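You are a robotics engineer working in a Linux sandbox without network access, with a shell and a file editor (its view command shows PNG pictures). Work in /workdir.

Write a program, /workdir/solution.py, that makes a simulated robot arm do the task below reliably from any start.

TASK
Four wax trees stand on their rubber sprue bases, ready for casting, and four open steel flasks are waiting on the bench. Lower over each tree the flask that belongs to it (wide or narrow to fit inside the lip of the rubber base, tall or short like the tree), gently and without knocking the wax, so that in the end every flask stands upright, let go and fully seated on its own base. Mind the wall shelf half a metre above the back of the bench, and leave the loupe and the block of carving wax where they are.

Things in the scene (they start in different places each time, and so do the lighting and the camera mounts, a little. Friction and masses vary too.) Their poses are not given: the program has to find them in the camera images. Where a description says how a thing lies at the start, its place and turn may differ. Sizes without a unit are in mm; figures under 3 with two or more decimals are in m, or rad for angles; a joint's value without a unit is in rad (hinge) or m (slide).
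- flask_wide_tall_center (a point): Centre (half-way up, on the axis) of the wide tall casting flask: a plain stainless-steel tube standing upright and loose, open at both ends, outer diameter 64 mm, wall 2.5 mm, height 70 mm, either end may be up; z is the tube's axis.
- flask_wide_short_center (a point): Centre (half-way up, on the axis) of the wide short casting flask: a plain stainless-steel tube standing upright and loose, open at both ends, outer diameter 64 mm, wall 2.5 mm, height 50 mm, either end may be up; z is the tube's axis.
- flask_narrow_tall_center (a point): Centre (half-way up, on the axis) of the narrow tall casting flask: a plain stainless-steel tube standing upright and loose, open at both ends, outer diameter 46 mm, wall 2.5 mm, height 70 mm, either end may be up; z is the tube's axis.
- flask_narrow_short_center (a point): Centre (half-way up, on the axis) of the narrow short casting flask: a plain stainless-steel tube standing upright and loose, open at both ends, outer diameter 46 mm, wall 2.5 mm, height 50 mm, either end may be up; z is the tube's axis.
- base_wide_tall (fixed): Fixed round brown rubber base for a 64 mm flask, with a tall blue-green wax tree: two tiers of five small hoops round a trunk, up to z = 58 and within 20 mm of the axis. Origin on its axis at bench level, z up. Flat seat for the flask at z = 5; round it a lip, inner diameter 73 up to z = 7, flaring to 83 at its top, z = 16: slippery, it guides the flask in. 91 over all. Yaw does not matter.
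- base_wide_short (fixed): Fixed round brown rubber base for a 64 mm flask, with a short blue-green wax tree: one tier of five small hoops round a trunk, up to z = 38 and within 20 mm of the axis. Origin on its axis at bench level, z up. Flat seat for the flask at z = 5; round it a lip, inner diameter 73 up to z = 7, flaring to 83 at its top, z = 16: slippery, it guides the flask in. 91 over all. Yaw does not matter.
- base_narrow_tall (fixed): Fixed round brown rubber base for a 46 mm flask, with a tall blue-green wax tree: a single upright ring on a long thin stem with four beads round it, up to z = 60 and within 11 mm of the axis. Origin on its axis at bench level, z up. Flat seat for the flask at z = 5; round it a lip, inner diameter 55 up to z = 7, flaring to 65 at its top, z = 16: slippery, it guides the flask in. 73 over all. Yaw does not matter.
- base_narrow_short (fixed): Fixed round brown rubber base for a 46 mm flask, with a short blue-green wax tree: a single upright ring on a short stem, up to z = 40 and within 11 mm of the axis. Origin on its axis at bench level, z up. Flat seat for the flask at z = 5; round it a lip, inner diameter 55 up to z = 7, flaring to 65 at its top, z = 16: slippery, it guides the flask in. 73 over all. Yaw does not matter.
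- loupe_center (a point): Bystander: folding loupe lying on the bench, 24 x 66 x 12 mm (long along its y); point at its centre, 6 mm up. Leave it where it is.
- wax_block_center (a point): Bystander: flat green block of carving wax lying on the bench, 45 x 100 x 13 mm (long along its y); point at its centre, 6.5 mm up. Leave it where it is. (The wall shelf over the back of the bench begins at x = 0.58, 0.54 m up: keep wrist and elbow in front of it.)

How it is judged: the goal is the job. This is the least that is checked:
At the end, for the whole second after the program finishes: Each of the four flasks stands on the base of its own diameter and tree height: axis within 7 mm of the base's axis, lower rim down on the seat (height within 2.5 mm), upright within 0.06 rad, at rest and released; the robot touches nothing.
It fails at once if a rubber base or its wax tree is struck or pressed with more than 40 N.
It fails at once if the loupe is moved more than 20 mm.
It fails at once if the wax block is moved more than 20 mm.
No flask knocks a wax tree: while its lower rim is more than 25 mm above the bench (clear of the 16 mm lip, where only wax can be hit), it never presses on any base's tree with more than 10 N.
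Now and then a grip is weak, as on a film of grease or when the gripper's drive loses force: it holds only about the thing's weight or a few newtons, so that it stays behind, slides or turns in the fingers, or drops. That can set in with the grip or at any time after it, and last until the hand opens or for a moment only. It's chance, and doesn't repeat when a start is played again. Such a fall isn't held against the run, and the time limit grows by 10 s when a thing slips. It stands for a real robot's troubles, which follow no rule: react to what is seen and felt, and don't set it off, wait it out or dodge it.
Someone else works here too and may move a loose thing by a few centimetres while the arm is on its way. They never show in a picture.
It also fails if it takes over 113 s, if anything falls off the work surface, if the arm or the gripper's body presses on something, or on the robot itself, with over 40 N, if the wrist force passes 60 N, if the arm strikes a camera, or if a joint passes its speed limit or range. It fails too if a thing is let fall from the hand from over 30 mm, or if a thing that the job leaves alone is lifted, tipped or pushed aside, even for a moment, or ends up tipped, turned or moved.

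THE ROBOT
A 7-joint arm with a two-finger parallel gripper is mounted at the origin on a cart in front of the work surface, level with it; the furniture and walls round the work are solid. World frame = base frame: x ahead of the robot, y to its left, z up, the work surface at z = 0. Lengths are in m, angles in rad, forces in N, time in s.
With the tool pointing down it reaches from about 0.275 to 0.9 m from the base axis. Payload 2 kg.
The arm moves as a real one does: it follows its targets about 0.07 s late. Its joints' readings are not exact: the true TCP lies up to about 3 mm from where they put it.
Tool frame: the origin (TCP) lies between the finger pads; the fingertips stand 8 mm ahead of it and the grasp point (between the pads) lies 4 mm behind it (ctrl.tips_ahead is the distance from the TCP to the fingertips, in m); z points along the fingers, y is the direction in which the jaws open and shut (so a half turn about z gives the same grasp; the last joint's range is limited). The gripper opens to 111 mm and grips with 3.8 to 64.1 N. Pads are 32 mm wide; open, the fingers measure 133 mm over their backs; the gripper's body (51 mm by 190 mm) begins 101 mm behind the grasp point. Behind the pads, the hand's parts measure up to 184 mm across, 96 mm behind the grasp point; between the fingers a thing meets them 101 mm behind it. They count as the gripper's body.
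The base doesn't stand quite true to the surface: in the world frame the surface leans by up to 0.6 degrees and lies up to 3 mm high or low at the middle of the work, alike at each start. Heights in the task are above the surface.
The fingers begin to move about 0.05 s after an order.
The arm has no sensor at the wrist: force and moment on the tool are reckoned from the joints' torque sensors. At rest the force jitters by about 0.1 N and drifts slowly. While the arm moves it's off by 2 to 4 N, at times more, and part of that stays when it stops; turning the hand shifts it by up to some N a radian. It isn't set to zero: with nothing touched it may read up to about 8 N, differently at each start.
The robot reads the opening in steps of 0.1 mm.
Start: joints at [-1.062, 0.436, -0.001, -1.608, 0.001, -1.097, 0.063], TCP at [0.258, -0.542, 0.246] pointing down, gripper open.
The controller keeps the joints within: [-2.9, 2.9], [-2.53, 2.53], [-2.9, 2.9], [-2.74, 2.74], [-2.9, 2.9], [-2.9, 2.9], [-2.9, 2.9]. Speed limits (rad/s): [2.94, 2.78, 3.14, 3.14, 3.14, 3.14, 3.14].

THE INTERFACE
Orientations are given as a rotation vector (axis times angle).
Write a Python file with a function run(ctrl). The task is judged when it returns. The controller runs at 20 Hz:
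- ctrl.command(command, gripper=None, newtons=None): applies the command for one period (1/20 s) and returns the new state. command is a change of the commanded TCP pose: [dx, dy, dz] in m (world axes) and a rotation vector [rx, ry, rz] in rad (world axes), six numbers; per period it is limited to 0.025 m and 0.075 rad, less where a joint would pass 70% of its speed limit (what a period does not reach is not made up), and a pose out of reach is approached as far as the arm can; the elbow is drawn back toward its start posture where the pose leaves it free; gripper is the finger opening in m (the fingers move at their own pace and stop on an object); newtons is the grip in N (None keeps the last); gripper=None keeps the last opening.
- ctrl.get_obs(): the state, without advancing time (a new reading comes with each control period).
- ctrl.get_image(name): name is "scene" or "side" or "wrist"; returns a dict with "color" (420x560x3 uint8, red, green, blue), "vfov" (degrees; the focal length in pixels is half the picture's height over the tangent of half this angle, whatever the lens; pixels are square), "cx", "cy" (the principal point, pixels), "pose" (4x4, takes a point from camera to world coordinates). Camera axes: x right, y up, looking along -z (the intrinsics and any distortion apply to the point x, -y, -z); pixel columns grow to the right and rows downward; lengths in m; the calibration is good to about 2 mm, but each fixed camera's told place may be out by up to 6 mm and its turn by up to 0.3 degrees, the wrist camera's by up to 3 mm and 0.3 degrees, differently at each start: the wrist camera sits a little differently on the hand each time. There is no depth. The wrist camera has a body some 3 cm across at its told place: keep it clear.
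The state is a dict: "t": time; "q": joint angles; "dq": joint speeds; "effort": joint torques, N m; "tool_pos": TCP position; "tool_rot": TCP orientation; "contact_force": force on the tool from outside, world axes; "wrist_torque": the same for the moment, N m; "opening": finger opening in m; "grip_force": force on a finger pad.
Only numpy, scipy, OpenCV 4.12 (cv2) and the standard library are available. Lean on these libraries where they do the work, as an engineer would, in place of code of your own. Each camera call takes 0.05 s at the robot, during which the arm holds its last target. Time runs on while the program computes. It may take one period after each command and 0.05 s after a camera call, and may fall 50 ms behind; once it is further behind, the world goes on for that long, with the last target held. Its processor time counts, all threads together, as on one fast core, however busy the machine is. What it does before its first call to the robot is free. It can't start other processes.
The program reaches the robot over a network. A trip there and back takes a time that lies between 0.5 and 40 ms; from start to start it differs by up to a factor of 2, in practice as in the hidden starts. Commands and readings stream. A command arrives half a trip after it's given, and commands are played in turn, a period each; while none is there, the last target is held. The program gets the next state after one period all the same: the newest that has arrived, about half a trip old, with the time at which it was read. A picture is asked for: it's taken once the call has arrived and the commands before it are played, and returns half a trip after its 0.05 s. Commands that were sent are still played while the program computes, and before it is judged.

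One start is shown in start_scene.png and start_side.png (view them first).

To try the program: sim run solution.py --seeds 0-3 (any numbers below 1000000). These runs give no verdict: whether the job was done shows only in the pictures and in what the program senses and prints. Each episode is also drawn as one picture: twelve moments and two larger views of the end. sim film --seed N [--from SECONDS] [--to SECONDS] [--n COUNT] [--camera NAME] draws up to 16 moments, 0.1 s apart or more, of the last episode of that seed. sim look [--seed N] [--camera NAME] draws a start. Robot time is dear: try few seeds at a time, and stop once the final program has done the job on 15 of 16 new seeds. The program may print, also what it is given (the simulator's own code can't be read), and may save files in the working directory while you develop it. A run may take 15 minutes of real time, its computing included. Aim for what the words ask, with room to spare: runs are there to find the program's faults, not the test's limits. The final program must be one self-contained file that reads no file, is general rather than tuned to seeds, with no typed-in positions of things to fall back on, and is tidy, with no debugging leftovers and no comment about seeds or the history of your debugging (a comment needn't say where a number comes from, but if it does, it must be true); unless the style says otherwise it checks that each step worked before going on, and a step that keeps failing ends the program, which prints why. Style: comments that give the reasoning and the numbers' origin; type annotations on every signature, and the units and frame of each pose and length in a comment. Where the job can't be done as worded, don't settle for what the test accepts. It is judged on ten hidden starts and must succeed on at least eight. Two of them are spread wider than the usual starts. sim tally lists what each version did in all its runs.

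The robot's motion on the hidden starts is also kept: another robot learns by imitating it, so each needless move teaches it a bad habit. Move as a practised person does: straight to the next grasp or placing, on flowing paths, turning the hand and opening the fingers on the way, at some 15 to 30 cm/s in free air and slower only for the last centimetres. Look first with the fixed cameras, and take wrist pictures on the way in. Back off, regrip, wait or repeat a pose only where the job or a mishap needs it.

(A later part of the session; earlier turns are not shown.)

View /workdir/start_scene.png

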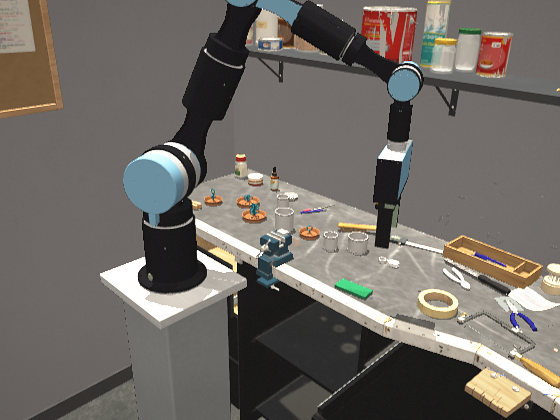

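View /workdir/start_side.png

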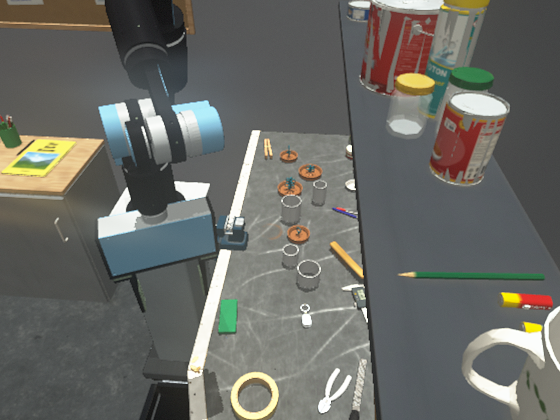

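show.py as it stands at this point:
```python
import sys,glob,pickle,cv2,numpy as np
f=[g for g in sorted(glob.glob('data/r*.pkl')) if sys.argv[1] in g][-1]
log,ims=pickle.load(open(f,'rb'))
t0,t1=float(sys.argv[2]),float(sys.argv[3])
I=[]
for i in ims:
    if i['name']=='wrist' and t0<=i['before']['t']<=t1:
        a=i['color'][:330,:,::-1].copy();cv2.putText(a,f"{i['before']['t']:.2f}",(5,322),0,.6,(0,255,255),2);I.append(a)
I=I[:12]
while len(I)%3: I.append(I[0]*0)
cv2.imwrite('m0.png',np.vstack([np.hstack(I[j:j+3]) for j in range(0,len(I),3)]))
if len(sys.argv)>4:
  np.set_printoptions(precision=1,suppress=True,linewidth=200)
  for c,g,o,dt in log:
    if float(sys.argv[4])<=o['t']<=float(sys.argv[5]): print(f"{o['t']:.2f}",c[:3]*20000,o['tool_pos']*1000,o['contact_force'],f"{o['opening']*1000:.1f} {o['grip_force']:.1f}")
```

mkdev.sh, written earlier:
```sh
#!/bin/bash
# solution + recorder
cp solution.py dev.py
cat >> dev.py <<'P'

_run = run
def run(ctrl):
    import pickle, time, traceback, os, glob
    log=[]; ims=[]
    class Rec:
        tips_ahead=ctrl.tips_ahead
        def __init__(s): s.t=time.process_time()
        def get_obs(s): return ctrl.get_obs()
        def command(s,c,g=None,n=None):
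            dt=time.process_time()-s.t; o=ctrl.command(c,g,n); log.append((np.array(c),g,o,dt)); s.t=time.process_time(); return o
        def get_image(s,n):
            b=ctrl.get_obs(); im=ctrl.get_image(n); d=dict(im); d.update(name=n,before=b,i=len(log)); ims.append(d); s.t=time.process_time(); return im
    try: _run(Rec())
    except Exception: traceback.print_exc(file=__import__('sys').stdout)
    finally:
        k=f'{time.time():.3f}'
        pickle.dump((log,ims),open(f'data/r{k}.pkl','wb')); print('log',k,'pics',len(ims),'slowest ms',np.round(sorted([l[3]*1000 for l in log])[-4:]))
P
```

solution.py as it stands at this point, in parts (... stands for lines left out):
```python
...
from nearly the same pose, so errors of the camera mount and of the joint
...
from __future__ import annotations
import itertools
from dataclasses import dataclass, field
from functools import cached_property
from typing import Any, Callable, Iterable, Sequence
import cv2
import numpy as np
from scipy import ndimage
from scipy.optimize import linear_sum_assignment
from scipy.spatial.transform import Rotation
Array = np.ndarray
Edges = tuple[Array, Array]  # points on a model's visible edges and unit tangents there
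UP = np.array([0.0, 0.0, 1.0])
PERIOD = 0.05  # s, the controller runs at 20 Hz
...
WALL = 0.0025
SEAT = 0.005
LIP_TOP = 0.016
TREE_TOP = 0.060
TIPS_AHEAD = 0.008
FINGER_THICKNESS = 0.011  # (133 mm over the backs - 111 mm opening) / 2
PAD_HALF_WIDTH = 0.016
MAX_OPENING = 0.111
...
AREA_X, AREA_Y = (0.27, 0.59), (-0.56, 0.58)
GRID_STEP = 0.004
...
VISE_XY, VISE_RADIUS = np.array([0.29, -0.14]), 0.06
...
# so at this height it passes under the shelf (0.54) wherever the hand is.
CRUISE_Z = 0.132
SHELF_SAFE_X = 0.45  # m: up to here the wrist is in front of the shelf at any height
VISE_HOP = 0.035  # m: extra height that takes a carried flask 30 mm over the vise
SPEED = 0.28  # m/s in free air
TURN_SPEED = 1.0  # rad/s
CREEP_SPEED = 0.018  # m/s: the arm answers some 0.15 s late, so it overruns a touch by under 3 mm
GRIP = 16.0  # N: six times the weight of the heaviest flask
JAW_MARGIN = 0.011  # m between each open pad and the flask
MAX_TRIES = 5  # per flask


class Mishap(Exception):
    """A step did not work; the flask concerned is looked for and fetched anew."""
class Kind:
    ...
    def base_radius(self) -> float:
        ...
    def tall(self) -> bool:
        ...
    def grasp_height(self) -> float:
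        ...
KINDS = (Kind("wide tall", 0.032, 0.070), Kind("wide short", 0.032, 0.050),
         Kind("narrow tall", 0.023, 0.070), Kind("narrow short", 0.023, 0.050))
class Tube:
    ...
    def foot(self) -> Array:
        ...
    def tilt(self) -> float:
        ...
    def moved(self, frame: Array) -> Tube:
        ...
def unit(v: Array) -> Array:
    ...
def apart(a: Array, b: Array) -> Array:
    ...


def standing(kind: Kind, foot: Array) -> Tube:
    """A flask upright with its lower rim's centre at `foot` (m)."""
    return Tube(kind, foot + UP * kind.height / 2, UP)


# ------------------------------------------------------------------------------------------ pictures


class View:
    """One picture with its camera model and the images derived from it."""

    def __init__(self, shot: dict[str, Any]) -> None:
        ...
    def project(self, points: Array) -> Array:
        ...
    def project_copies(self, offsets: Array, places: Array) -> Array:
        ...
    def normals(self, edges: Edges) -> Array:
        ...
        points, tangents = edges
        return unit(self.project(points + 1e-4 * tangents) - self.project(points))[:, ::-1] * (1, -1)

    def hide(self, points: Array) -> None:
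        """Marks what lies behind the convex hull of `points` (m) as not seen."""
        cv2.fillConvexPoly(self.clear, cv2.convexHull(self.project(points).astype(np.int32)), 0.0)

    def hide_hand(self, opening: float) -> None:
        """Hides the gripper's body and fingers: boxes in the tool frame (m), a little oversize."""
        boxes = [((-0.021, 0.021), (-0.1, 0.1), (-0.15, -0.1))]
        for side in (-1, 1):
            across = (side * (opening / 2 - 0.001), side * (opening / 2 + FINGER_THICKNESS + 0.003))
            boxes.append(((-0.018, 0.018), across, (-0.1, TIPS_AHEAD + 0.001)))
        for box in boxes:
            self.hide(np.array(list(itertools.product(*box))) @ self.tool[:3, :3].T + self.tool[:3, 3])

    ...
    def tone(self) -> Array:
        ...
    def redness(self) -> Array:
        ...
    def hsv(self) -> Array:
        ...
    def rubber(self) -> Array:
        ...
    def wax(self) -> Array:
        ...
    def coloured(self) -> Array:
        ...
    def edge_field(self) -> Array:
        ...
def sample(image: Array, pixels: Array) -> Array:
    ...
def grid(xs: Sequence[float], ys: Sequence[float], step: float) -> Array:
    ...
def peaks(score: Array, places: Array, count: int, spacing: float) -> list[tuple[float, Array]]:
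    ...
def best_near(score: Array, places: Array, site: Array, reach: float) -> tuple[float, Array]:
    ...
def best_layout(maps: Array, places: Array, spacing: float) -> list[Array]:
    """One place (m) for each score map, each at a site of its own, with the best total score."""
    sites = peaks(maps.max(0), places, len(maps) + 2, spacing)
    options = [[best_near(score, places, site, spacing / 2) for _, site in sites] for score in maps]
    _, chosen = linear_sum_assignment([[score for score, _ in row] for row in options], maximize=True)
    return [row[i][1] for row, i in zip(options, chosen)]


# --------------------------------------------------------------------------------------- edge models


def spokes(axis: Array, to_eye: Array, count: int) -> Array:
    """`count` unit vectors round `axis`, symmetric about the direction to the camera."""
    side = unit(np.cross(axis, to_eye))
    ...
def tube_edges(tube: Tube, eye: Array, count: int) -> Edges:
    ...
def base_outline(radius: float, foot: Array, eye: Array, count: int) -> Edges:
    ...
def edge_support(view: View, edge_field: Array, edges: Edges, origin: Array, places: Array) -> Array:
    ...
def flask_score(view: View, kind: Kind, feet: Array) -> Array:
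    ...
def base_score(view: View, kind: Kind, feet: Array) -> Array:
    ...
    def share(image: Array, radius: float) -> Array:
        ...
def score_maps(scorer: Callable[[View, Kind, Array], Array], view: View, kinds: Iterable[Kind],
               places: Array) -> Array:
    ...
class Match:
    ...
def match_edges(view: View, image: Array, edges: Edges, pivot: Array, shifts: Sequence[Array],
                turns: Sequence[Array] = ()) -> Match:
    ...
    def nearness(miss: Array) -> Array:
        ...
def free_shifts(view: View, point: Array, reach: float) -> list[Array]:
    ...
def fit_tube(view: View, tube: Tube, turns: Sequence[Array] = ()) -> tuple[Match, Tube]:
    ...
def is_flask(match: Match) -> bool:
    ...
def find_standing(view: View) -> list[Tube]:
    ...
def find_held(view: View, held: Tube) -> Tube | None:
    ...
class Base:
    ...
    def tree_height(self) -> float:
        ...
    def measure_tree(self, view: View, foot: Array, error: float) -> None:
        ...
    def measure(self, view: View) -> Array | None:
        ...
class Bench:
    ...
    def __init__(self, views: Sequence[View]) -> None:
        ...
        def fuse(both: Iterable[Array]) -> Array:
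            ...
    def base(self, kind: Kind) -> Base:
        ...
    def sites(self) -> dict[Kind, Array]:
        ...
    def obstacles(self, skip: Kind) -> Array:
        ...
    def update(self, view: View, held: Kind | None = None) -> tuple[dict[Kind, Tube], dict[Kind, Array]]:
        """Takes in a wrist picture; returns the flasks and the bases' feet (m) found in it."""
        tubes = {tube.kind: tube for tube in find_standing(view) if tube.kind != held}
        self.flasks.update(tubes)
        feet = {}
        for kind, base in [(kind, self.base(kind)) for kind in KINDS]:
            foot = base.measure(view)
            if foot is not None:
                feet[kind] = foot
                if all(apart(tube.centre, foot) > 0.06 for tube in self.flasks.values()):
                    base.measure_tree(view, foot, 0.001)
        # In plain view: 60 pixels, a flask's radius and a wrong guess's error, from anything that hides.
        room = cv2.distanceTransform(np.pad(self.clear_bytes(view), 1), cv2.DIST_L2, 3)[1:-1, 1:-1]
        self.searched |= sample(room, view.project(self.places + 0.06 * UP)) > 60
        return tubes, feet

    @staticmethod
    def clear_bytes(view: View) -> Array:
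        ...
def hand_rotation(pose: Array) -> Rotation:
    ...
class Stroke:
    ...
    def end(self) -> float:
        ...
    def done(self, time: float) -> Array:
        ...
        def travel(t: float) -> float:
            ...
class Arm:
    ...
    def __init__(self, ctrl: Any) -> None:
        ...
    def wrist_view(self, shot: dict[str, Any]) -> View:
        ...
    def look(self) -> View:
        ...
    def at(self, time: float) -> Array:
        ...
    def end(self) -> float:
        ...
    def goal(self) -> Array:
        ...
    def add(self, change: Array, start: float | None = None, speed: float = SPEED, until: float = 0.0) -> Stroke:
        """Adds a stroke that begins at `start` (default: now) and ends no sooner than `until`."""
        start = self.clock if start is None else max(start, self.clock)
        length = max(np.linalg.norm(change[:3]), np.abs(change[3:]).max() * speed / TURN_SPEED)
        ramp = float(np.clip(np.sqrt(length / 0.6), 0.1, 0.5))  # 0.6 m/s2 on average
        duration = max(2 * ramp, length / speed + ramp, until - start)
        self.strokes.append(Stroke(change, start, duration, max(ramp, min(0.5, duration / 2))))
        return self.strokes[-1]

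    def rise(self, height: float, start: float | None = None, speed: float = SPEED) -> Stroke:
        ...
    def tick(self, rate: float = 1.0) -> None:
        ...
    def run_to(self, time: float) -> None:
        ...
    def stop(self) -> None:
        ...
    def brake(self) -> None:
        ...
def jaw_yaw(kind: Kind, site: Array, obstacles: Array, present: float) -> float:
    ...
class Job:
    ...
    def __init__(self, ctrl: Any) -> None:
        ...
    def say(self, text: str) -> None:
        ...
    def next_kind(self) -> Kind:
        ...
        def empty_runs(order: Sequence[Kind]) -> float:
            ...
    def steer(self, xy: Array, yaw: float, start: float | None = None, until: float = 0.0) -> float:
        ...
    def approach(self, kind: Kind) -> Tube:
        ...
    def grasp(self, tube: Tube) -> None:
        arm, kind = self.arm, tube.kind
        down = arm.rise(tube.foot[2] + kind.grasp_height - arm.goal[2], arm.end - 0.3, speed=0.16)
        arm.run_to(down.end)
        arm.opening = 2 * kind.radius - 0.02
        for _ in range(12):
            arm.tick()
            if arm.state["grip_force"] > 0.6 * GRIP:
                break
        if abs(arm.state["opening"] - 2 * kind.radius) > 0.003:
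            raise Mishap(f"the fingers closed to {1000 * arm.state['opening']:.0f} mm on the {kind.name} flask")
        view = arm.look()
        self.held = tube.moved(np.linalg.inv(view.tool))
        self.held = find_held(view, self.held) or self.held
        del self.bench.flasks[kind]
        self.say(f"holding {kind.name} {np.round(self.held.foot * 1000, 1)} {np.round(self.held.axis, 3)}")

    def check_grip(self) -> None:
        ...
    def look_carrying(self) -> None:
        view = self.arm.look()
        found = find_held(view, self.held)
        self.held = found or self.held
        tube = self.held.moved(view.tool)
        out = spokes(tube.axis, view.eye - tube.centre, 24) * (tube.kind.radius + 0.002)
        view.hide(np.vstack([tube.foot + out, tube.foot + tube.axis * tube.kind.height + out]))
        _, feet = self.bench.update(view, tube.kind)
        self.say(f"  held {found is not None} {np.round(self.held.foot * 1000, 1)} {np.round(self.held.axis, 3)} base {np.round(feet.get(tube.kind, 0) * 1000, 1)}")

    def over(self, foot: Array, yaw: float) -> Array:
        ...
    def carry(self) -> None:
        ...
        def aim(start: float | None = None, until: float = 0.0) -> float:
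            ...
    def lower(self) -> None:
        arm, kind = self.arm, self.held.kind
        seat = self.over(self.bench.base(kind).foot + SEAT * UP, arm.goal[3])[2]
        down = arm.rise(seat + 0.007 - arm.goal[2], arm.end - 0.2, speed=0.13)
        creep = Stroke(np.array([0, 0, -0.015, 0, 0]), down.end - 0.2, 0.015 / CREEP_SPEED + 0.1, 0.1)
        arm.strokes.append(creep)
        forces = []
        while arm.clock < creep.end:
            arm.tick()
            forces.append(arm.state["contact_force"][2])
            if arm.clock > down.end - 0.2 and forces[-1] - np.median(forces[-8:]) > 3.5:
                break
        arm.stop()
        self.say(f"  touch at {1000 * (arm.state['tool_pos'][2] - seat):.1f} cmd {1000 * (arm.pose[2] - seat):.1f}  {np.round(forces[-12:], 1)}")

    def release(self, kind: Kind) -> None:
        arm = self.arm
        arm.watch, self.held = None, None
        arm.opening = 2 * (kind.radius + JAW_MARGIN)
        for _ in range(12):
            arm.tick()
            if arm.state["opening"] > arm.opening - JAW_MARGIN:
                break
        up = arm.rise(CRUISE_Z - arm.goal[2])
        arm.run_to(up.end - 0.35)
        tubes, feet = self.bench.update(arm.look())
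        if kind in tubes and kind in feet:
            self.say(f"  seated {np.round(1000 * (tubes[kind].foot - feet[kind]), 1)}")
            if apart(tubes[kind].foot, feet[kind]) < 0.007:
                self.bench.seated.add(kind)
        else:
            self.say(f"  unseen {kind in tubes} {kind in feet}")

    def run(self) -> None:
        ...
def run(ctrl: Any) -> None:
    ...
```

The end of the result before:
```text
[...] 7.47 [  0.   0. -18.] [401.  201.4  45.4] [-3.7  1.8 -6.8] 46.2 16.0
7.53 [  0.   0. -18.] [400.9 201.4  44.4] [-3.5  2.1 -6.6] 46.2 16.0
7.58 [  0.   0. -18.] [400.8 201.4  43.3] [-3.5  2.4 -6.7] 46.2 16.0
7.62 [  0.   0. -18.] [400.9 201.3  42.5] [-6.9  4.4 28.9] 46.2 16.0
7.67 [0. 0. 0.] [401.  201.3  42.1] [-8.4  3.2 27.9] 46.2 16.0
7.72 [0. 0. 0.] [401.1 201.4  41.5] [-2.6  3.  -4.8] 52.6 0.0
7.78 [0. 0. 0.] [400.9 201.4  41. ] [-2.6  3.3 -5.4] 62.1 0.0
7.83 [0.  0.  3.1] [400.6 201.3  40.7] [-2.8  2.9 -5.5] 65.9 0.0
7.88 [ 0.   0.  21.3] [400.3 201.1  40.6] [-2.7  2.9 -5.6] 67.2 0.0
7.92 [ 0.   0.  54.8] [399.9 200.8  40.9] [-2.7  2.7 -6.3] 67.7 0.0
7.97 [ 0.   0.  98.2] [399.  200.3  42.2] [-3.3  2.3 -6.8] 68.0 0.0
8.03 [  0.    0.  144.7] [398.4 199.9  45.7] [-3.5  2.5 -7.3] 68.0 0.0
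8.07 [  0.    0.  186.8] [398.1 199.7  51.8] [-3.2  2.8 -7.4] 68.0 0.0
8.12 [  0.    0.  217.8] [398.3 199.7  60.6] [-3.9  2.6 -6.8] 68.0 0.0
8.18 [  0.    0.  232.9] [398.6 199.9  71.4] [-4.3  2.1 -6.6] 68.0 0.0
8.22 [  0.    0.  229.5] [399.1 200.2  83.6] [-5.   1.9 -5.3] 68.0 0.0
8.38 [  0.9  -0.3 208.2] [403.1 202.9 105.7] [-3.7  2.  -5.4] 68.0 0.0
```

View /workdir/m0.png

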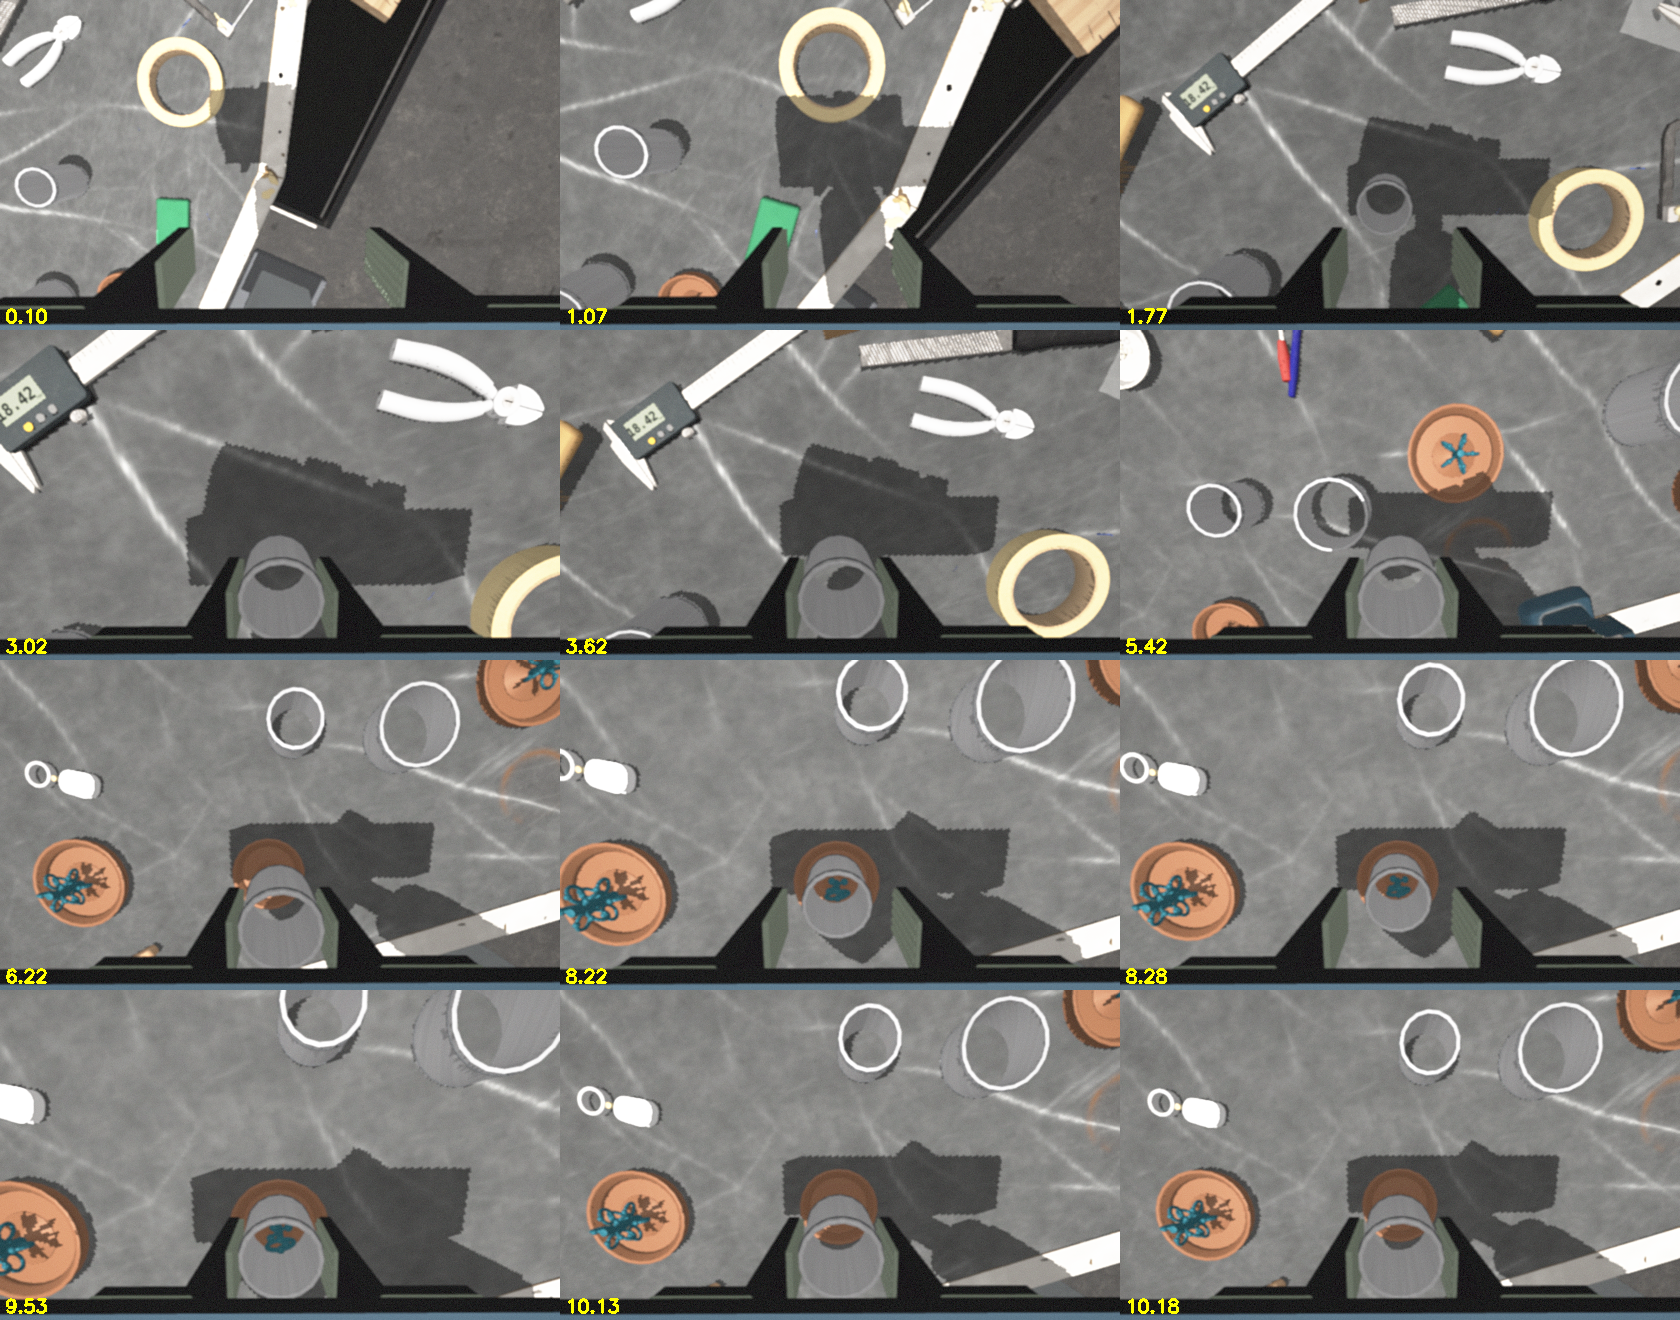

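```bash
cd /workdir; python3 - <<'E'
s=open('solution.py').read()
s=s.replace("GRIP = 16.0  # N: six times the weight of the heaviest flask","GRIP = 12.0  # N\nLIGHT_GRIP = 4.5")
s=s.replace('''        duration = max(2 * ramp, length / speed + ramp, until - start)
        self.strokes.append(Stroke(change, start, duration, max(ramp, min(0.5, duration / 2))))''','''        duration = max(2 * ramp, length / speed + ramp)
        spare = max(0.0, until - start - duration)
        self.strokes.append(Stroke(change, start, duration + spare, ramp + spare / 2))''')
s=s.replace('''        self.flasks.update(tubes)
        feet = {}''','''        self.flasks.update(tubes)
        room = cv2.distanceTransform(np.pad(view.clear.astype(np.uint8), 1), cv2.DIST_L2, 3)[1:-1, 1:-1]
        self.searched |= sample(room, view.project(self.places + 0.06 * UP)) > 60
        for tube in tubes.values():
            view.hide_tube(tube)
        feet = {}''')
a=s.index("        # In plain view: 60");b=s.index("# ------------",a)
s=s[:a]+"        return tubes, feet\n\n\n"+s[b:]
s=s.replace('''    def hide_hand(self''','''    def hide_tube(self, tube: Tube) -> None:
        rim = tube.foot + spokes(tube.axis, self.eye - tube.centre, 24) * (tube.kind.radius + 0.002)
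        self.hide(np.vstack([rim, rim + tube.axis * tube.kind.height]))

    def hide_hand(self''')
s=s.replace('''        out = spokes(tube.axis, view.eye - tube.centre, 24) * (tube.kind.radius + 0.002)
        view.hide(np.vstack([tube.foot + out, tube.foot + tube.axis * tube.kind.height + out]))
''','''        view.hide_tube(tube)
''')
s=s.replace('''            arm.tick()
            forces.append''','''            if arm.pose[2] < seat + 0.014:
                arm.force = LIGHT_GRIP
            arm.tick()
            forces.append''')
s=s.replace("arm.opening = 2 * kind.radius - 0.02","arm.opening, arm.force = 2 * kind.radius - 0.02, GRIP")
s=s.replace('''        if kind in tubes and kind in feet:
            self.say(f"  seated {np.round(1000 * (tubes[kind].foot - feet[kind]), 1)}")
            if apart(tubes[kind].foot, feet[kind]) < 0.007:''','''        if kind in tubes:
            self.say(f"  seated {kind in feet} {np.round(1000 * (tubes[kind].foot - self.bench.base(kind).foot), 1)}")
            if apart(tubes[kind].foot, self.bench.base(kind).foot) < 0.007:''')
open('solution.py','w').write(s)
E
./mkdev.sh; time sim run dev.py --seeds 0-3
```

```text
seed 0: ran (29.58 s, 0.28 s of it while the program computed)
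  peaks (forces smoothed over 0.04 s; joint_speed as a share of its limit): {'wrist_N': 8.56, 'joint_speed': 0.22}
  printed:
      3.0 s  holding narrow tall [-0.2  0.1 39.4] [ 0.002 -0.    -1.   ]
      3.6 s    held True [-0. -0. 39.] [ 0.005 -0.    -1.   ] base 0
      5.4 s    held True [ 0.1  0.2 37.3] [ 0.008 -0.    -1.   ] base [399.1 199.9   5.2]
      6.2 s    held True [-0.1  0.2 39. ] [ 0.001 -0.    -1.   ] base [399.6 201.7  -4.4]
      7.6 s    touch at 0.5 cmd -1.7  [-7.1 -7.  -6.6 -6.9 -7.3 -6.9 -6.6 -6.5 -6.7 -6.5 -6.5  4.1]
      8.2 s    seated True [0.8 0.  8. ]
     10.4 s  holding wide short [-0.2  0.1 31.4] [ 0.004 -0.001 -1.   ]
     11.1 s    held True [-0.3  0.2 30.5] [ 0.011 -0.001 -1.   ] base [504.7 -78.9  -2.4]
     11.7 s    held True [-0.3  0.2 31.1] [ 0.01  -0.001 -1.   ] base [503.5 -78.   -1.8]
     13.1 s    touch at 2.2 cmd -0.4  [-6.9 -7.3 -7.4 -7.6 -7.6 -7.2 -7.3 -7.  -6.8 -6.5 -6.5  4.9]
     13.7 s    seated True [1.5 0.2 7.8]
     16.1 s  holding narrow short [ 0.7  0.2 28.8] [ 0.003 -0.001 -1.   ]
     16.8 s    held True [ 0.5  0.2 29.5] [ 0.004 -0.001 -1.   ] base 0
     17.9 s    held True [ 0.4  0.2 28.1] [ 0.021 -0.001 -1.   ] base [ 396.8 -316.8   -5.5]
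     18.7 s    held True [ 0.5  0.2 29.3] [ 0.006 -0.001 -1.   ] base [ 395.8 -313.7   -3.7]
     20.1 s    touch at 3.6 cmd 1.4  [-6.3 -5.7 -5.9 -5.8 -5.9 -6.3 -6.6 -6.7 -6.1 -5.9 -5.7  0.3]
     20.7 s    seated True [ 1.  -0.2  7.4]
     22.6 s  holding wide tall [-0.5 -0.1 40.1] [ 0.003  0.    -1.   ]
     23.2 s    held True [-0.5 -0.  40.2] [ 0.006  0.    -1.   ] base 0
     25.0 s    held True [-0.5 -0.1 40.1] [ 0.007  0.    -1.   ] base [446.4 384.5   3.9]
     25.8 s    held True [-0.6 -0.1 40. ] [ 0.007  0.    -1.   ] base [4.475e+02 3.843e+02 2.000e-01]
     27.3 s    touch at -2.9 cmd -4.6  [-8.5 -8.1 -7.7 -7.5 -7.6 -7.4 -7.3 -7.8 -7.8 -7.6 -7.8  4.3]
     27.9 s    seated True [ 0.2 -0.2  5.2]
    log 1799214941.713 pics 27 slowest ms [ 43.  43.  44. 291.]
seed 1: ran (29.62 s, 0.3 s of it while the program computed)
  peaks (forces smoothed over 0.04 s; joint_speed as a share of its limit): {'wrist_N': 8.47, 'joint_speed': 0.21}
  printed:
      2.9 s  holding narrow short [ 0.  -2.8 29. ] [-0.005 -0.    -1.   ]
      3.6 s    held True [-0.2 -2.7 29.6] [-0.006 -0.    -1.   ] base 0
      4.6 s    held True [-0.2 -2.7 29.5] [-0.006 -0.    -1.   ] base [ 433.  -281.9   -2.9]
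      6.1 s    touch at 2.3 cmd -0.1  [-1.6 -2.  -2.5 -2.7 -2.7 -2.1 -2.1 -1.9 -1.7 -1.6 -1.7  7.3]
      6.7 s    seated True [ 0.5 -0.3  7.3]
      8.8 s  holding wide short [ 0.7 -2.7 30.4] [-0.001  0.    -1.   ]
      9.4 s    held True [ 0.8 -2.8 30.2] [-0.002  0.    -1.   ] base 0
     10.2 s    held True [ 0.9 -2.8 29.9] [-0.004  0.    -1.   ] base [449.3 218.1   1. ]
     11.0 s    held True [ 0.7 -2.7 30.4] [-0.003  0.    -1.   ] base [451.2 217.1  -0.7]
     12.5 s    touch at 0.8 cmd -1.5  [-3.4 -3.7 -3.8 -3.4 -3.3 -3.4 -2.8 -2.6 -2.4 -2.6 -2.  10.1]
     13.1 s    seated True [0.2 0.6 6.7]
     15.7 s  holding wide tall [ 0.2 -2.6 38.7] [-0.002 -0.    -1.   ]
     16.2 s  the wide tall flask slipped out of the fingers
     16.6 s    seated False [  32.5 -522.     1.1]
     17.9 s  holding wide tall [-0.4 -2.7 39.4] [-0.002 -0.    -1.   ]
     18.5 s    held True [ 0.2 -2.8 38.2] [-0.005 -0.    -1.   ] base 0
     19.8 s    held True [ 0.3 -2.8 38. ] [-0.006 -0.    -1.   ] base [459.3 466.3   1.2]
     20.6 s    held True [-0.3 -2.7 39.3] [-0.002 -0.    -1.   ] base [ 4.611e+02  4.642e+02 -4.000e-01]
     22.0 s    touch at 1.3 cmd -1.4  [-3.1 -3.3 -3.9 -3.4 -3.2 -3.2 -3.  -2.7 -2.6 -2.4 -2.7  8.9]
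     22.6 s    seated True [0.  0.4 6.8]
     24.7 s  holding narrow tall [ 0.1 -2.4 39.2] [ 0.002 -0.001 -1.   ]
     25.3 s    held True [ 0.5 -2.5 38.4] [-0.002 -0.001 -1.   ] base [524.7 303.4  -0.7]
     26.0 s    held True [ 0.1 -2.4 39.6] [-0.001 -0.001 -1.   ] base [523.4 302.3  -2. ]
     27.3 s    touch at 1.3 cmd -1.2  [-2.3 -2.5 -3.  -3.7 -4.2 -4.  -3.4 -3.1 -3.1 -3.3 -3.6  8.1]
     27.9 s    seated True [0.6 0.6 7.2]
    log 1799214971.994 pics 30 slowest ms [ 44.  44.  53. 301.]
seed 2: ran (28.89 s, 0.31 s of it while the program computed)
  peaks (forces smoothed over 0.04 s; joint_speed as a share of its limit): {'wrist_N': 8.86, 'joint_speed': 0.2}; upsets: ['flask_wide_tall was moved 19 mm at 3.9 s']
  printed:
      2.9 s  holding narrow short [-2.  -0.1 33.9] [ 0.004 -0.    -1.   ]
      3.5 s    held True [-0.9 -0.1 31.5] [ 0.002 -0.    -1.   ] base 0
      6.3 s    held True [-0.9 -0.1 31.8] [-0. -0. -1.] base [4.511e+02 4.474e+02 3.000e-01]
      7.1 s    held True [-0.8 -0.  31.4] [-0.001 -0.    -1.   ] base [452.1 445.4   1.1]
      8.6 s    touch at -0.5 cmd -2.7  [-5.1 -5.2 -5.5 -5.4 -5.2 -5.4 -4.9 -5.1 -5.  -5.1 -4.3  5. ]
      9.3 s    seated True [-0.1  0.3  5.2]
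     11.1 s  holding narrow tall [-0.2  0.1 38.1] [ 0.007 -0.    -1.   ]
     11.7 s    held True [ 0.5  0.1 36.4] [ 0.005 -0.    -1.   ] base [409.5  97.4  -2. ]
     12.8 s    held True [ 0.6  0.1 36.2] [ 0.005 -0.    -1.   ] base [ 4.096e+02  1.003e+02 -3.000e-01]
     14.2 s    touch at 2.0 cmd -0.3  [-6.4 -6.9 -7.6 -7.7 -7.4 -7.1 -7.2 -7.3 -6.9 -6.8 -6.7  4.4]
     14.8 s    seated True [ 0.6 -0.7  5.8]
     16.7 s  holding wide short [-2.6 -0.  35.3] [ 0.01 -0.   -1.  ]
     17.4 s    held True [-1.6 -0.1 33.2] [ 0.004 -0.    -1.   ] base [434.7 -83.3  -2.2]
     18.2 s    held True [-1.9 -0.1 33.7] [ 0.005 -0.    -1.   ] base [435.5 -81.6   3.8]
     19.6 s    touch at 1.5 cmd -0.8  [-6.1 -6.4 -6.8 -6.8 -6.5 -6.1 -5.8 -5.8 -5.9 -5.8 -5.8 -1.3]
     20.2 s    seated True [ 0.2 -0.8  7.4]
     22.5 s  holding wide tall [-1.1  0.  38.5] [ 0.001 -0.    -1.   ]
     23.1 s    held True [-0.4 -0.3 36. ] [ 0. -0. -1.] base 0
     24.4 s    held True [-0.2 -0.1 36.1] [-0.002 -0.    -1.   ] base [436.6 233.6  -0.6]
     25.2 s    held True [-0.4 -0.2 36.3] [-0.002 -0.    -1.   ] base [437.7 231.9   3. ]
     26.6 s    touch at 0.6 cmd -1.7  [-6.2 -6.9 -6.9 -6.4 -6.3 -6.8 -6.5 -6.5 -6.4 -6.5 -6.7  5.1]
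     27.2 s    seated True [-0.2  0.7  5.7]
    log 1799214972.952 pics 26 slowest ms [ 44.  44.  51. 316.]
seed 3: ran (29.65 s, 0.29 s of it while the program computed)
  peaks (forces smoothed over 0.04 s; joint_speed as a share of its limit): {'wrist_N': 8.46, 'joint_speed': 0.25}; upsets: ['flask_wide_tall was moved 25 mm at 5.6 s']
  printed:
      2.9 s  holding narrow tall [-0.2 -0.6 39.5] [-0.038 -0.    -0.999]
      3.5 s    held True [-0.  -0.7 37.6] [ 0.01 -0.   -1.  ] base 0
      5.6 s    held True [-0.  -0.5 38.5] [ 0.004 -0.    -1.   ] base [504.6 262.7   3.3]
      6.4 s    held True [-0.6 -0.8 40.6] [ 0.005 -0.    -1.   ] base [505.5 261.9   0.8]
      8.1 s    touch at -7.5 cmd -8.0  [1.  1.3 1.3 1.5 1.3 1.1 1.2 1.1 1.2 1.2 1.4 1.4]
      8.7 s    seated True [ 0.7 -0.5  7.3]
     10.8 s  holding wide tall [ 0.3 -0.7 39.9] [ 0.008  0.    -1.   ]
     11.4 s    held True [ 0.2 -0.8 39.9] [ 0.008  0.    -1.   ] base 0
     13.5 s    held True [ 0.3 -0.7 39.8] [ 0.007  0.    -1.   ] base [ 352.  -364.3   -2.6]
     14.3 s    held True [ 0.4 -0.6 37.7] [ 0.014  0.    -1.   ] base [ 350.2 -363.    -2.7]
     15.6 s    touch at 2.9 cmd 0.3  [-3.6 -3.2 -3.2 -3.1 -2.6 -2.8 -2.6 -2.5 -2.4 -2.5 -0.6  9.2]
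     16.2 s    seated True [ 1.6 -0.4  6.7]
     18.6 s  holding wide short [-0.1 -0.8 31.4] [ 0.007  0.    -1.   ]
     19.3 s    held True [-0.  -0.7 30.7] [ 0.009  0.    -1.   ] base [528.6 -60.7   2.6]
     19.9 s    held True [-0.2 -0.7 31.8] [ 0.008  0.    -1.   ] base [ 5.291e+02 -6.080e+01 -4.000e-01]
     21.4 s    touch at -2.1 cmd -3.9  [-2.  -1.7 -1.8 -1.4 -1.4 -1.1 -1.  -0.7 -0.4 -0.9 -0.1  9.3]
     22.1 s    seated True [0.7 0.  4.8]
     24.2 s  holding narrow short [ 0.9 -0.6 29.9] [ 0.006 -0.001 -1.   ]
     24.9 s    held True [ 0.7 -0.6 30.1] [ 0.01  -0.001 -1.   ] base 0
     25.9 s    held True [ 0.1 -0.3 31.4] [ 0.017 -0.001 -1.   ] base [343.  257.9  -3.1]
     27.3 s    touch at 0.9 cmd -1.3  [-1.6 -1.6 -1.6 -1.2 -1.  -0.9 -0.5 -0.6 -0.5 -0.7 -0.9  9.4]
     27.9 s    seated True [1.3 0.9 7.6]
    log 1799214954.358 pics 28 slowest ms [ 46.  47.  47. 294.]
seed 0 drawn, picture: /workdir/pics/film_9_0.png
seed 1 drawn, picture: /workdir/pics/film_9_1.png
seed 2 drawn, picture: /workdir/pics/film_9_2.png
seed 3 drawn, picture: /workdir/pics/film_9_3.png
4 run

real	1m41.980s
user	0m0.026s
sys	0m0.000s
```

```bash
cd /workdir; python3 show.py 954.358 2 9 2.5 8.5 | awk 'NR<22 || NR>80'; cp m0.png m1.png; python3 show.py 971.994 14 19 15.2 17
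```

View /workdir/m1.png

View /workdir/pics/film_9_1.png

```text
2.50 [  0.    0.  -85.1] [ 509.4 -475.    47.1] [ 0.5  0.1 -1. ] 68.0 0.0
2.55 [  0.   0. -54.] [ 509.3 -474.8   42.1] [ 0.3  0.1 -0.3] 68.0 0.0
2.60 [  0.   0. -27.] [ 509.2 -474.7   38.9] [ 0.4  0.7 -0.5] 68.0 0.0
2.65 [ 0.   0.  -8.2] [ 509.3 -474.7   37.4] [-0.   0.5 -0.2] 68.0 0.0
2.70 [ 0.   0.  -0.5] [ 509.2 -474.7   37.1] [-0.4  0.6  0.1] 68.0 0.0
2.75 [0. 0. 0.] [ 509.2 -474.7   37.3] [-0.4  0.6 -0.1] 68.0 0.0
2.80 [0. 0. 0.] [ 509.3 -474.9   37.6] [-0.2  0.1  0.1] 61.7 0.0
2.85 [0. 0. 0.] [ 509.5 -475.1   38.1] [0.1 0.3 0.4] 50.0 0.0
2.90 [0. 0. 0.] [ 509.7 -475.3   38.4] [ 0.5 -0.1 -1.8] 46.2 12.0
3.01 [0.  0.  3.1] [ 509.8 -475.3   38.6] [ 0.   0.1 -2.1] 46.2 12.0
3.06 [ 0.   0.  21.1] [ 510.  -475.3   38.8] [ 0.1  0.4 -2.2] 46.2 12.0
3.11 [ 0.   0.  54.3] [ 510.2 -475.3   39.2] [ 0.6  0.1 -3. ] 46.2 12.0
3.16 [ 0.   0.  97.5] [ 509.8 -475.1   40.7] [ 0.3 -0.2 -3.6] 46.2 12.0
3.21 [  0.   0. 144.] [ 509.2 -474.7   44.1] [ 0.6 -0.1 -3.7] 46.2 12.0
3.26 [  0.    0.  186.5] [ 508.8 -474.4   50.1] [ 0.3 -0.4 -4.4] 46.2 12.0
3.31 [  0.    0.  218.5] [ 508.9 -474.4   59. ] [-0.4 -0.1 -3.8] 46.2 12.0
3.36 [  0.    0.  234.8] [ 509.2 -474.7   70.2] [ 0.2  0.1 -3.8] 46.2 12.0
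3.41 [  0.    3.9 233. ] [ 509.6 -475.2   82.8] [-0.2 -0.2 -3. ] 46.2 12.0
3.46 [  0.   19.9 213.4] [ 510.  -475.7   95.8] [ 0.  -0.2 -2. ] 46.2 12.0
3.51 [  0.   47.6 178.9] [ 510.5 -475.6  108. ] [ 1.  -0.7 -1.4] 46.2 12.0
3.61 [  0.   84.4 135.1] [ 511.7 -473.9  124.2] [ 0.1 -0.1 -1.5] 46.2 12.0
6.71 [   0.     0.  -112.8] [508.  259.5 125.2] [0.7 1.  0.4] 46.2 12.0
6.76 [   0.     0.  -126.6] [508.4 259.2 119.8] [0.9 0.7 0.2] 46.2 12.0
6.81 [   0.    0. -130.] [507.9 259.1 113.1] [-0.2  0.7 -0.9] 46.2 12.0
6.86 [   0.    0. -130.] [507.1 259.1 105.7] [-0.6  0.8 -1.8] 46.2 12.0
6.91 [   0.    0. -130.] [506.4 259.2  98.3] [-0.2  0.8 -1.8] 46.2 12.0
6.96 [   0.    0. -130.] [505.9 259.4  91.1] [-0.6  0.6 -2.2] 46.2 12.0
7.01 [   0.    0. -130.] [505.8 259.7  84.4] [-0.3  0.  -1.6] 46.2 12.0
7.06 [   0.     0.  -127.3] [505.8 259.9  77.9] [ 0.2 -0.4 -1.3] 46.2 12.0
7.11 [   0.     0.  -114.4] [505.8 260.   71.7] [-0.1 -0.8 -1.7] 46.2 12.0
7.16 [  0.    0.  -92.2] [505.8 260.1  65.9] [ 0.4 -0.1 -2. ] 46.2 12.0
7.21 [  0.    0.  -67.4] [505.6 260.   60.8] [ 1.1  0.5 -2.1] 46.5 4.5
7.26 [  0.    0.  -51.5] [505.4 260.   56.9] [ 0.8 -0.3 -2.4] 46.5 4.5
7.31 [  0.    0.  -33.4] [505.4 260.   54.1] [ 0.1 -0.2 -2.9] 46.5 4.5
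7.36 [  0.    0.  -20.6] [505.6 260.   52.5] [ 0.  -0.2 -2.7] 46.5 4.5
7.41 [  0.   0. -18.] [505.9 260.2  51.8] [ 0.1  0.1 -0.7] 46.2 4.4
7.46 [  0.   0. -18.] [506.2 260.3  51.6] [-0.3  0.1  0. ] 44.9 4.4
7.51 [  0.   0. -18.] [506.5 260.4  51.4] [-0.7 -0.6  0.8] 44.8 4.5
7.56 [  0.   0. -18.] [506.7 260.5  50.9] [-0.3 -0.7  1. ] 44.8 4.5
7.61 [  0.   0. -18.] [506.8 260.5  50.2] [-0.1 -0.8  1.3] 44.8 4.5
7.66 [  0.   0. -18.] [506.9 260.5  49.2] [ 0.1 -0.7  1.3] 44.8 4.5
7.71 [  0.   0. -18.] [506.8 260.6  48.1] [ 0.2 -0.4  1.5] 44.8 4.5
7.76 [  0.   0. -18.] [506.8 260.6  46.9] [ 0.2 -0.3  1.3] 44.8 4.5
7.81 [  0.   0. -18.] [506.6 260.6  45.7] [ 0.3 -0.2  1.1] 44.8 4.5
7.86 [  0.   0. -18.] [506.5 260.6  44.6] [0.4 0.1 1.2] 44.8 4.5
7.91 [  0.   0. -18.] [506.4 260.6  43.6] [ 0.6 -0.   1.1] 44.8 4.5
7.96 [  0.   0. -18.] [506.4 260.6  42.7] [0.6 0.2 1.2] 44.8 4.5
8.01 [  0.    0.  -17.9] [506.4 260.6  41.8] [0.5 0.4 1.2] 44.8 4.5
8.06 [  0.    0.  -12.1] [506.4 260.6  40.9] [0.6 0.4 1.4] 44.8 4.5
8.11 [ 0.   0.  -1.5] [506.3 260.6  40.1] [0.6 0.6 1.4] 44.8 4.5
8.16 [0. 0. 0.] [506.2 260.6  39.7] [0.7 0.6 0.9] 44.8 4.5
8.21 [0. 0. 0.] [506.  260.4  39.5] [0.4 0.  0.1] 51.1 0.0
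8.26 [0. 0. 0.] [505.9 260.3  39.6] [0.3 0.1 0.3] 61.2 0.0
8.31 [0.  0.  3.1] [505.9 260.2  39.6] [0.3 0.  0.2] 65.6 0.0
8.36 [ 0.   0.  21.2] [505.8 260.1  39.6] [0.6 0.1 0.2] 67.2 0.0
8.41 [ 0.   0.  54.6] [505.3 259.8  39.8] [ 0.7 -0.2 -0.6] 67.7 0.0
8.46 [ 0.  0. 98.] [504.6 259.4  41.1] [ 0.   0.1 -1.5] 68.0 0.0
15.24 [   0.     0.  -112.5] [492.9 -54.2  53.9] [ 2.8  0.7 -2.4] 86.0 0.0
15.29 [  0.    0.  -81.7] [492.6 -54.2  47.5] [ 2.2  1.  -2.4] 86.0 0.0
15.34 [  0.    0.  -50.7] [492.2 -54.3  42.6] [ 2.6  0.3 -2.6] 86.0 0.0
15.39 [  0.    0.  -24.3] [492.1 -54.6  39.5] [ 2.6  0.3 -2.2] 86.0 0.0
15.44 [ 0.   0.  -6.7] [492.2 -54.9  38.1] [ 3.   0.4 -1.6] 86.0 0.0
15.49 [ 0.   0.  -0.3] [492.6 -55.1  38.1] [ 3.1  0.1 -1.1] 86.0 0.0
15.54 [0. 0. 0.] [492.9 -55.3  38.5] [ 3.   0.3 -1.5] 86.0 0.0
15.59 [0. 0. 0.] [493.2 -55.3  39. ] [ 2.6  0.1 -1.7] 79.7 0.0
15.64 [0. 0. 0.] [493.3 -55.4  39.5] [ 1.1 -2.3 -1.8] 68.1 0.2
15.69 [0. 0. 0.] [493.6 -55.3  39.7] [ 1.9 -0.8 -4.3] 64.4 12.0
15.79 [0.  0.  3.1] [493.7 -55.4  39.8] [ 2.4  0.  -4.2] 64.4 12.0
15.84 [ 0.   0.  21.2] [493.7 -55.4  39.8] [ 2.2  0.1 -4.6] 64.4 12.0
15.89 [ 0.   0.  54.5] [493.5 -55.3  40.2] [ 2.5  0.2 -3.1] 63.3 11.7
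15.94 [ 0.   0.  97.8] [492.6 -55.1  41.7] [ 2.2  0.1 -5.4] 62.3 12.0
15.99 [  0.    0.  144.3] [491.5 -54.9  45.1] [ 1.5  0.1 -5.9] 62.3 12.0
16.04 [  0.    0.  186.6] [491.  -55.   51.2] [ 1.  -0.1 -5.5] 62.3 12.0
16.09 [  0.    0.  218.2] [491.1 -55.3  59.9] [ 2.  -0.7 -5. ] 62.3 12.0
16.14 [ -0.    0.  234.1] [491.4 -55.5  70.8] [ 2.3 -0.7 -5.3] 62.3 12.0
16.19 [ -0.3   4.5 231.7] [492.  -55.5  83. ] [ 1.8  0.5 -1.9] 56.7 0.0
16.24 [ -1.   15.  171.6] [492.9 -55.4  95.7] [ 2.   0.7 -0.6] 48.4 0.0
16.29 [ -1.3  19.8 106.3] [494.1 -55.  106.9] [ 2.3  0.7 -0. ] 45.5 0.0
16.34 [-1.  14.8 53.1] [495.3 -54.2 115.1] [2.7 0.  0.4] 44.5 0.0
16.39 [-0.4  5.6 16.9] [495.8 -53.2 119.3] [ 2.4 -0.1 -0.2] 44.2 0.0
16.44 [0. 0. 0.] [495.4 -52.4 120.2] [ 2.4  0.  -0.7] 44.0 0.0
16.49 [0. 0. 0.] [494.8 -52.2 119.2] [ 2.4  0.2 -1. ] 50.4 0.0
16.54 [0. 0. 0.] [494.2 -52.3 117.7] [ 2.3  0.4 -0.9] 62.0 0.0
16.59 [0. 0. 0.] [493.6 -52.4 116.2] [ 2.3  0.4 -1.1] 75.3 0.0
16.74 [-2.2 -2.9  7. ] [492.8 -52.5 115. ] [ 2.1  0.6 -0.4] 85.5 0.0
16.79 [ -9.9 -13.1  36.5] [492.5 -52.6 115.1] [ 2.2  0.5 -0.9] 85.9 0.0
16.84 [ -9.9 -13.1  59.9] [491.8 -53.  116. ] [ 2.3  0.8 -1.3] 85.9 0.0
16.89 [-2.2 -2.9 44.4] [490.6 -53.4 118. ] [ 1.9  0.4 -1.7] 86.0 0.0
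16.94 [  0.   0. -15.] [490.3 -53.7 120.9] [ 1.4  0.5 -0.9] 86.0 0.0
16.99 [  0.    0.  -89.2] [491.3 -54.  122.8] [1.4 0.3 0.2] 86.0 0.0
```

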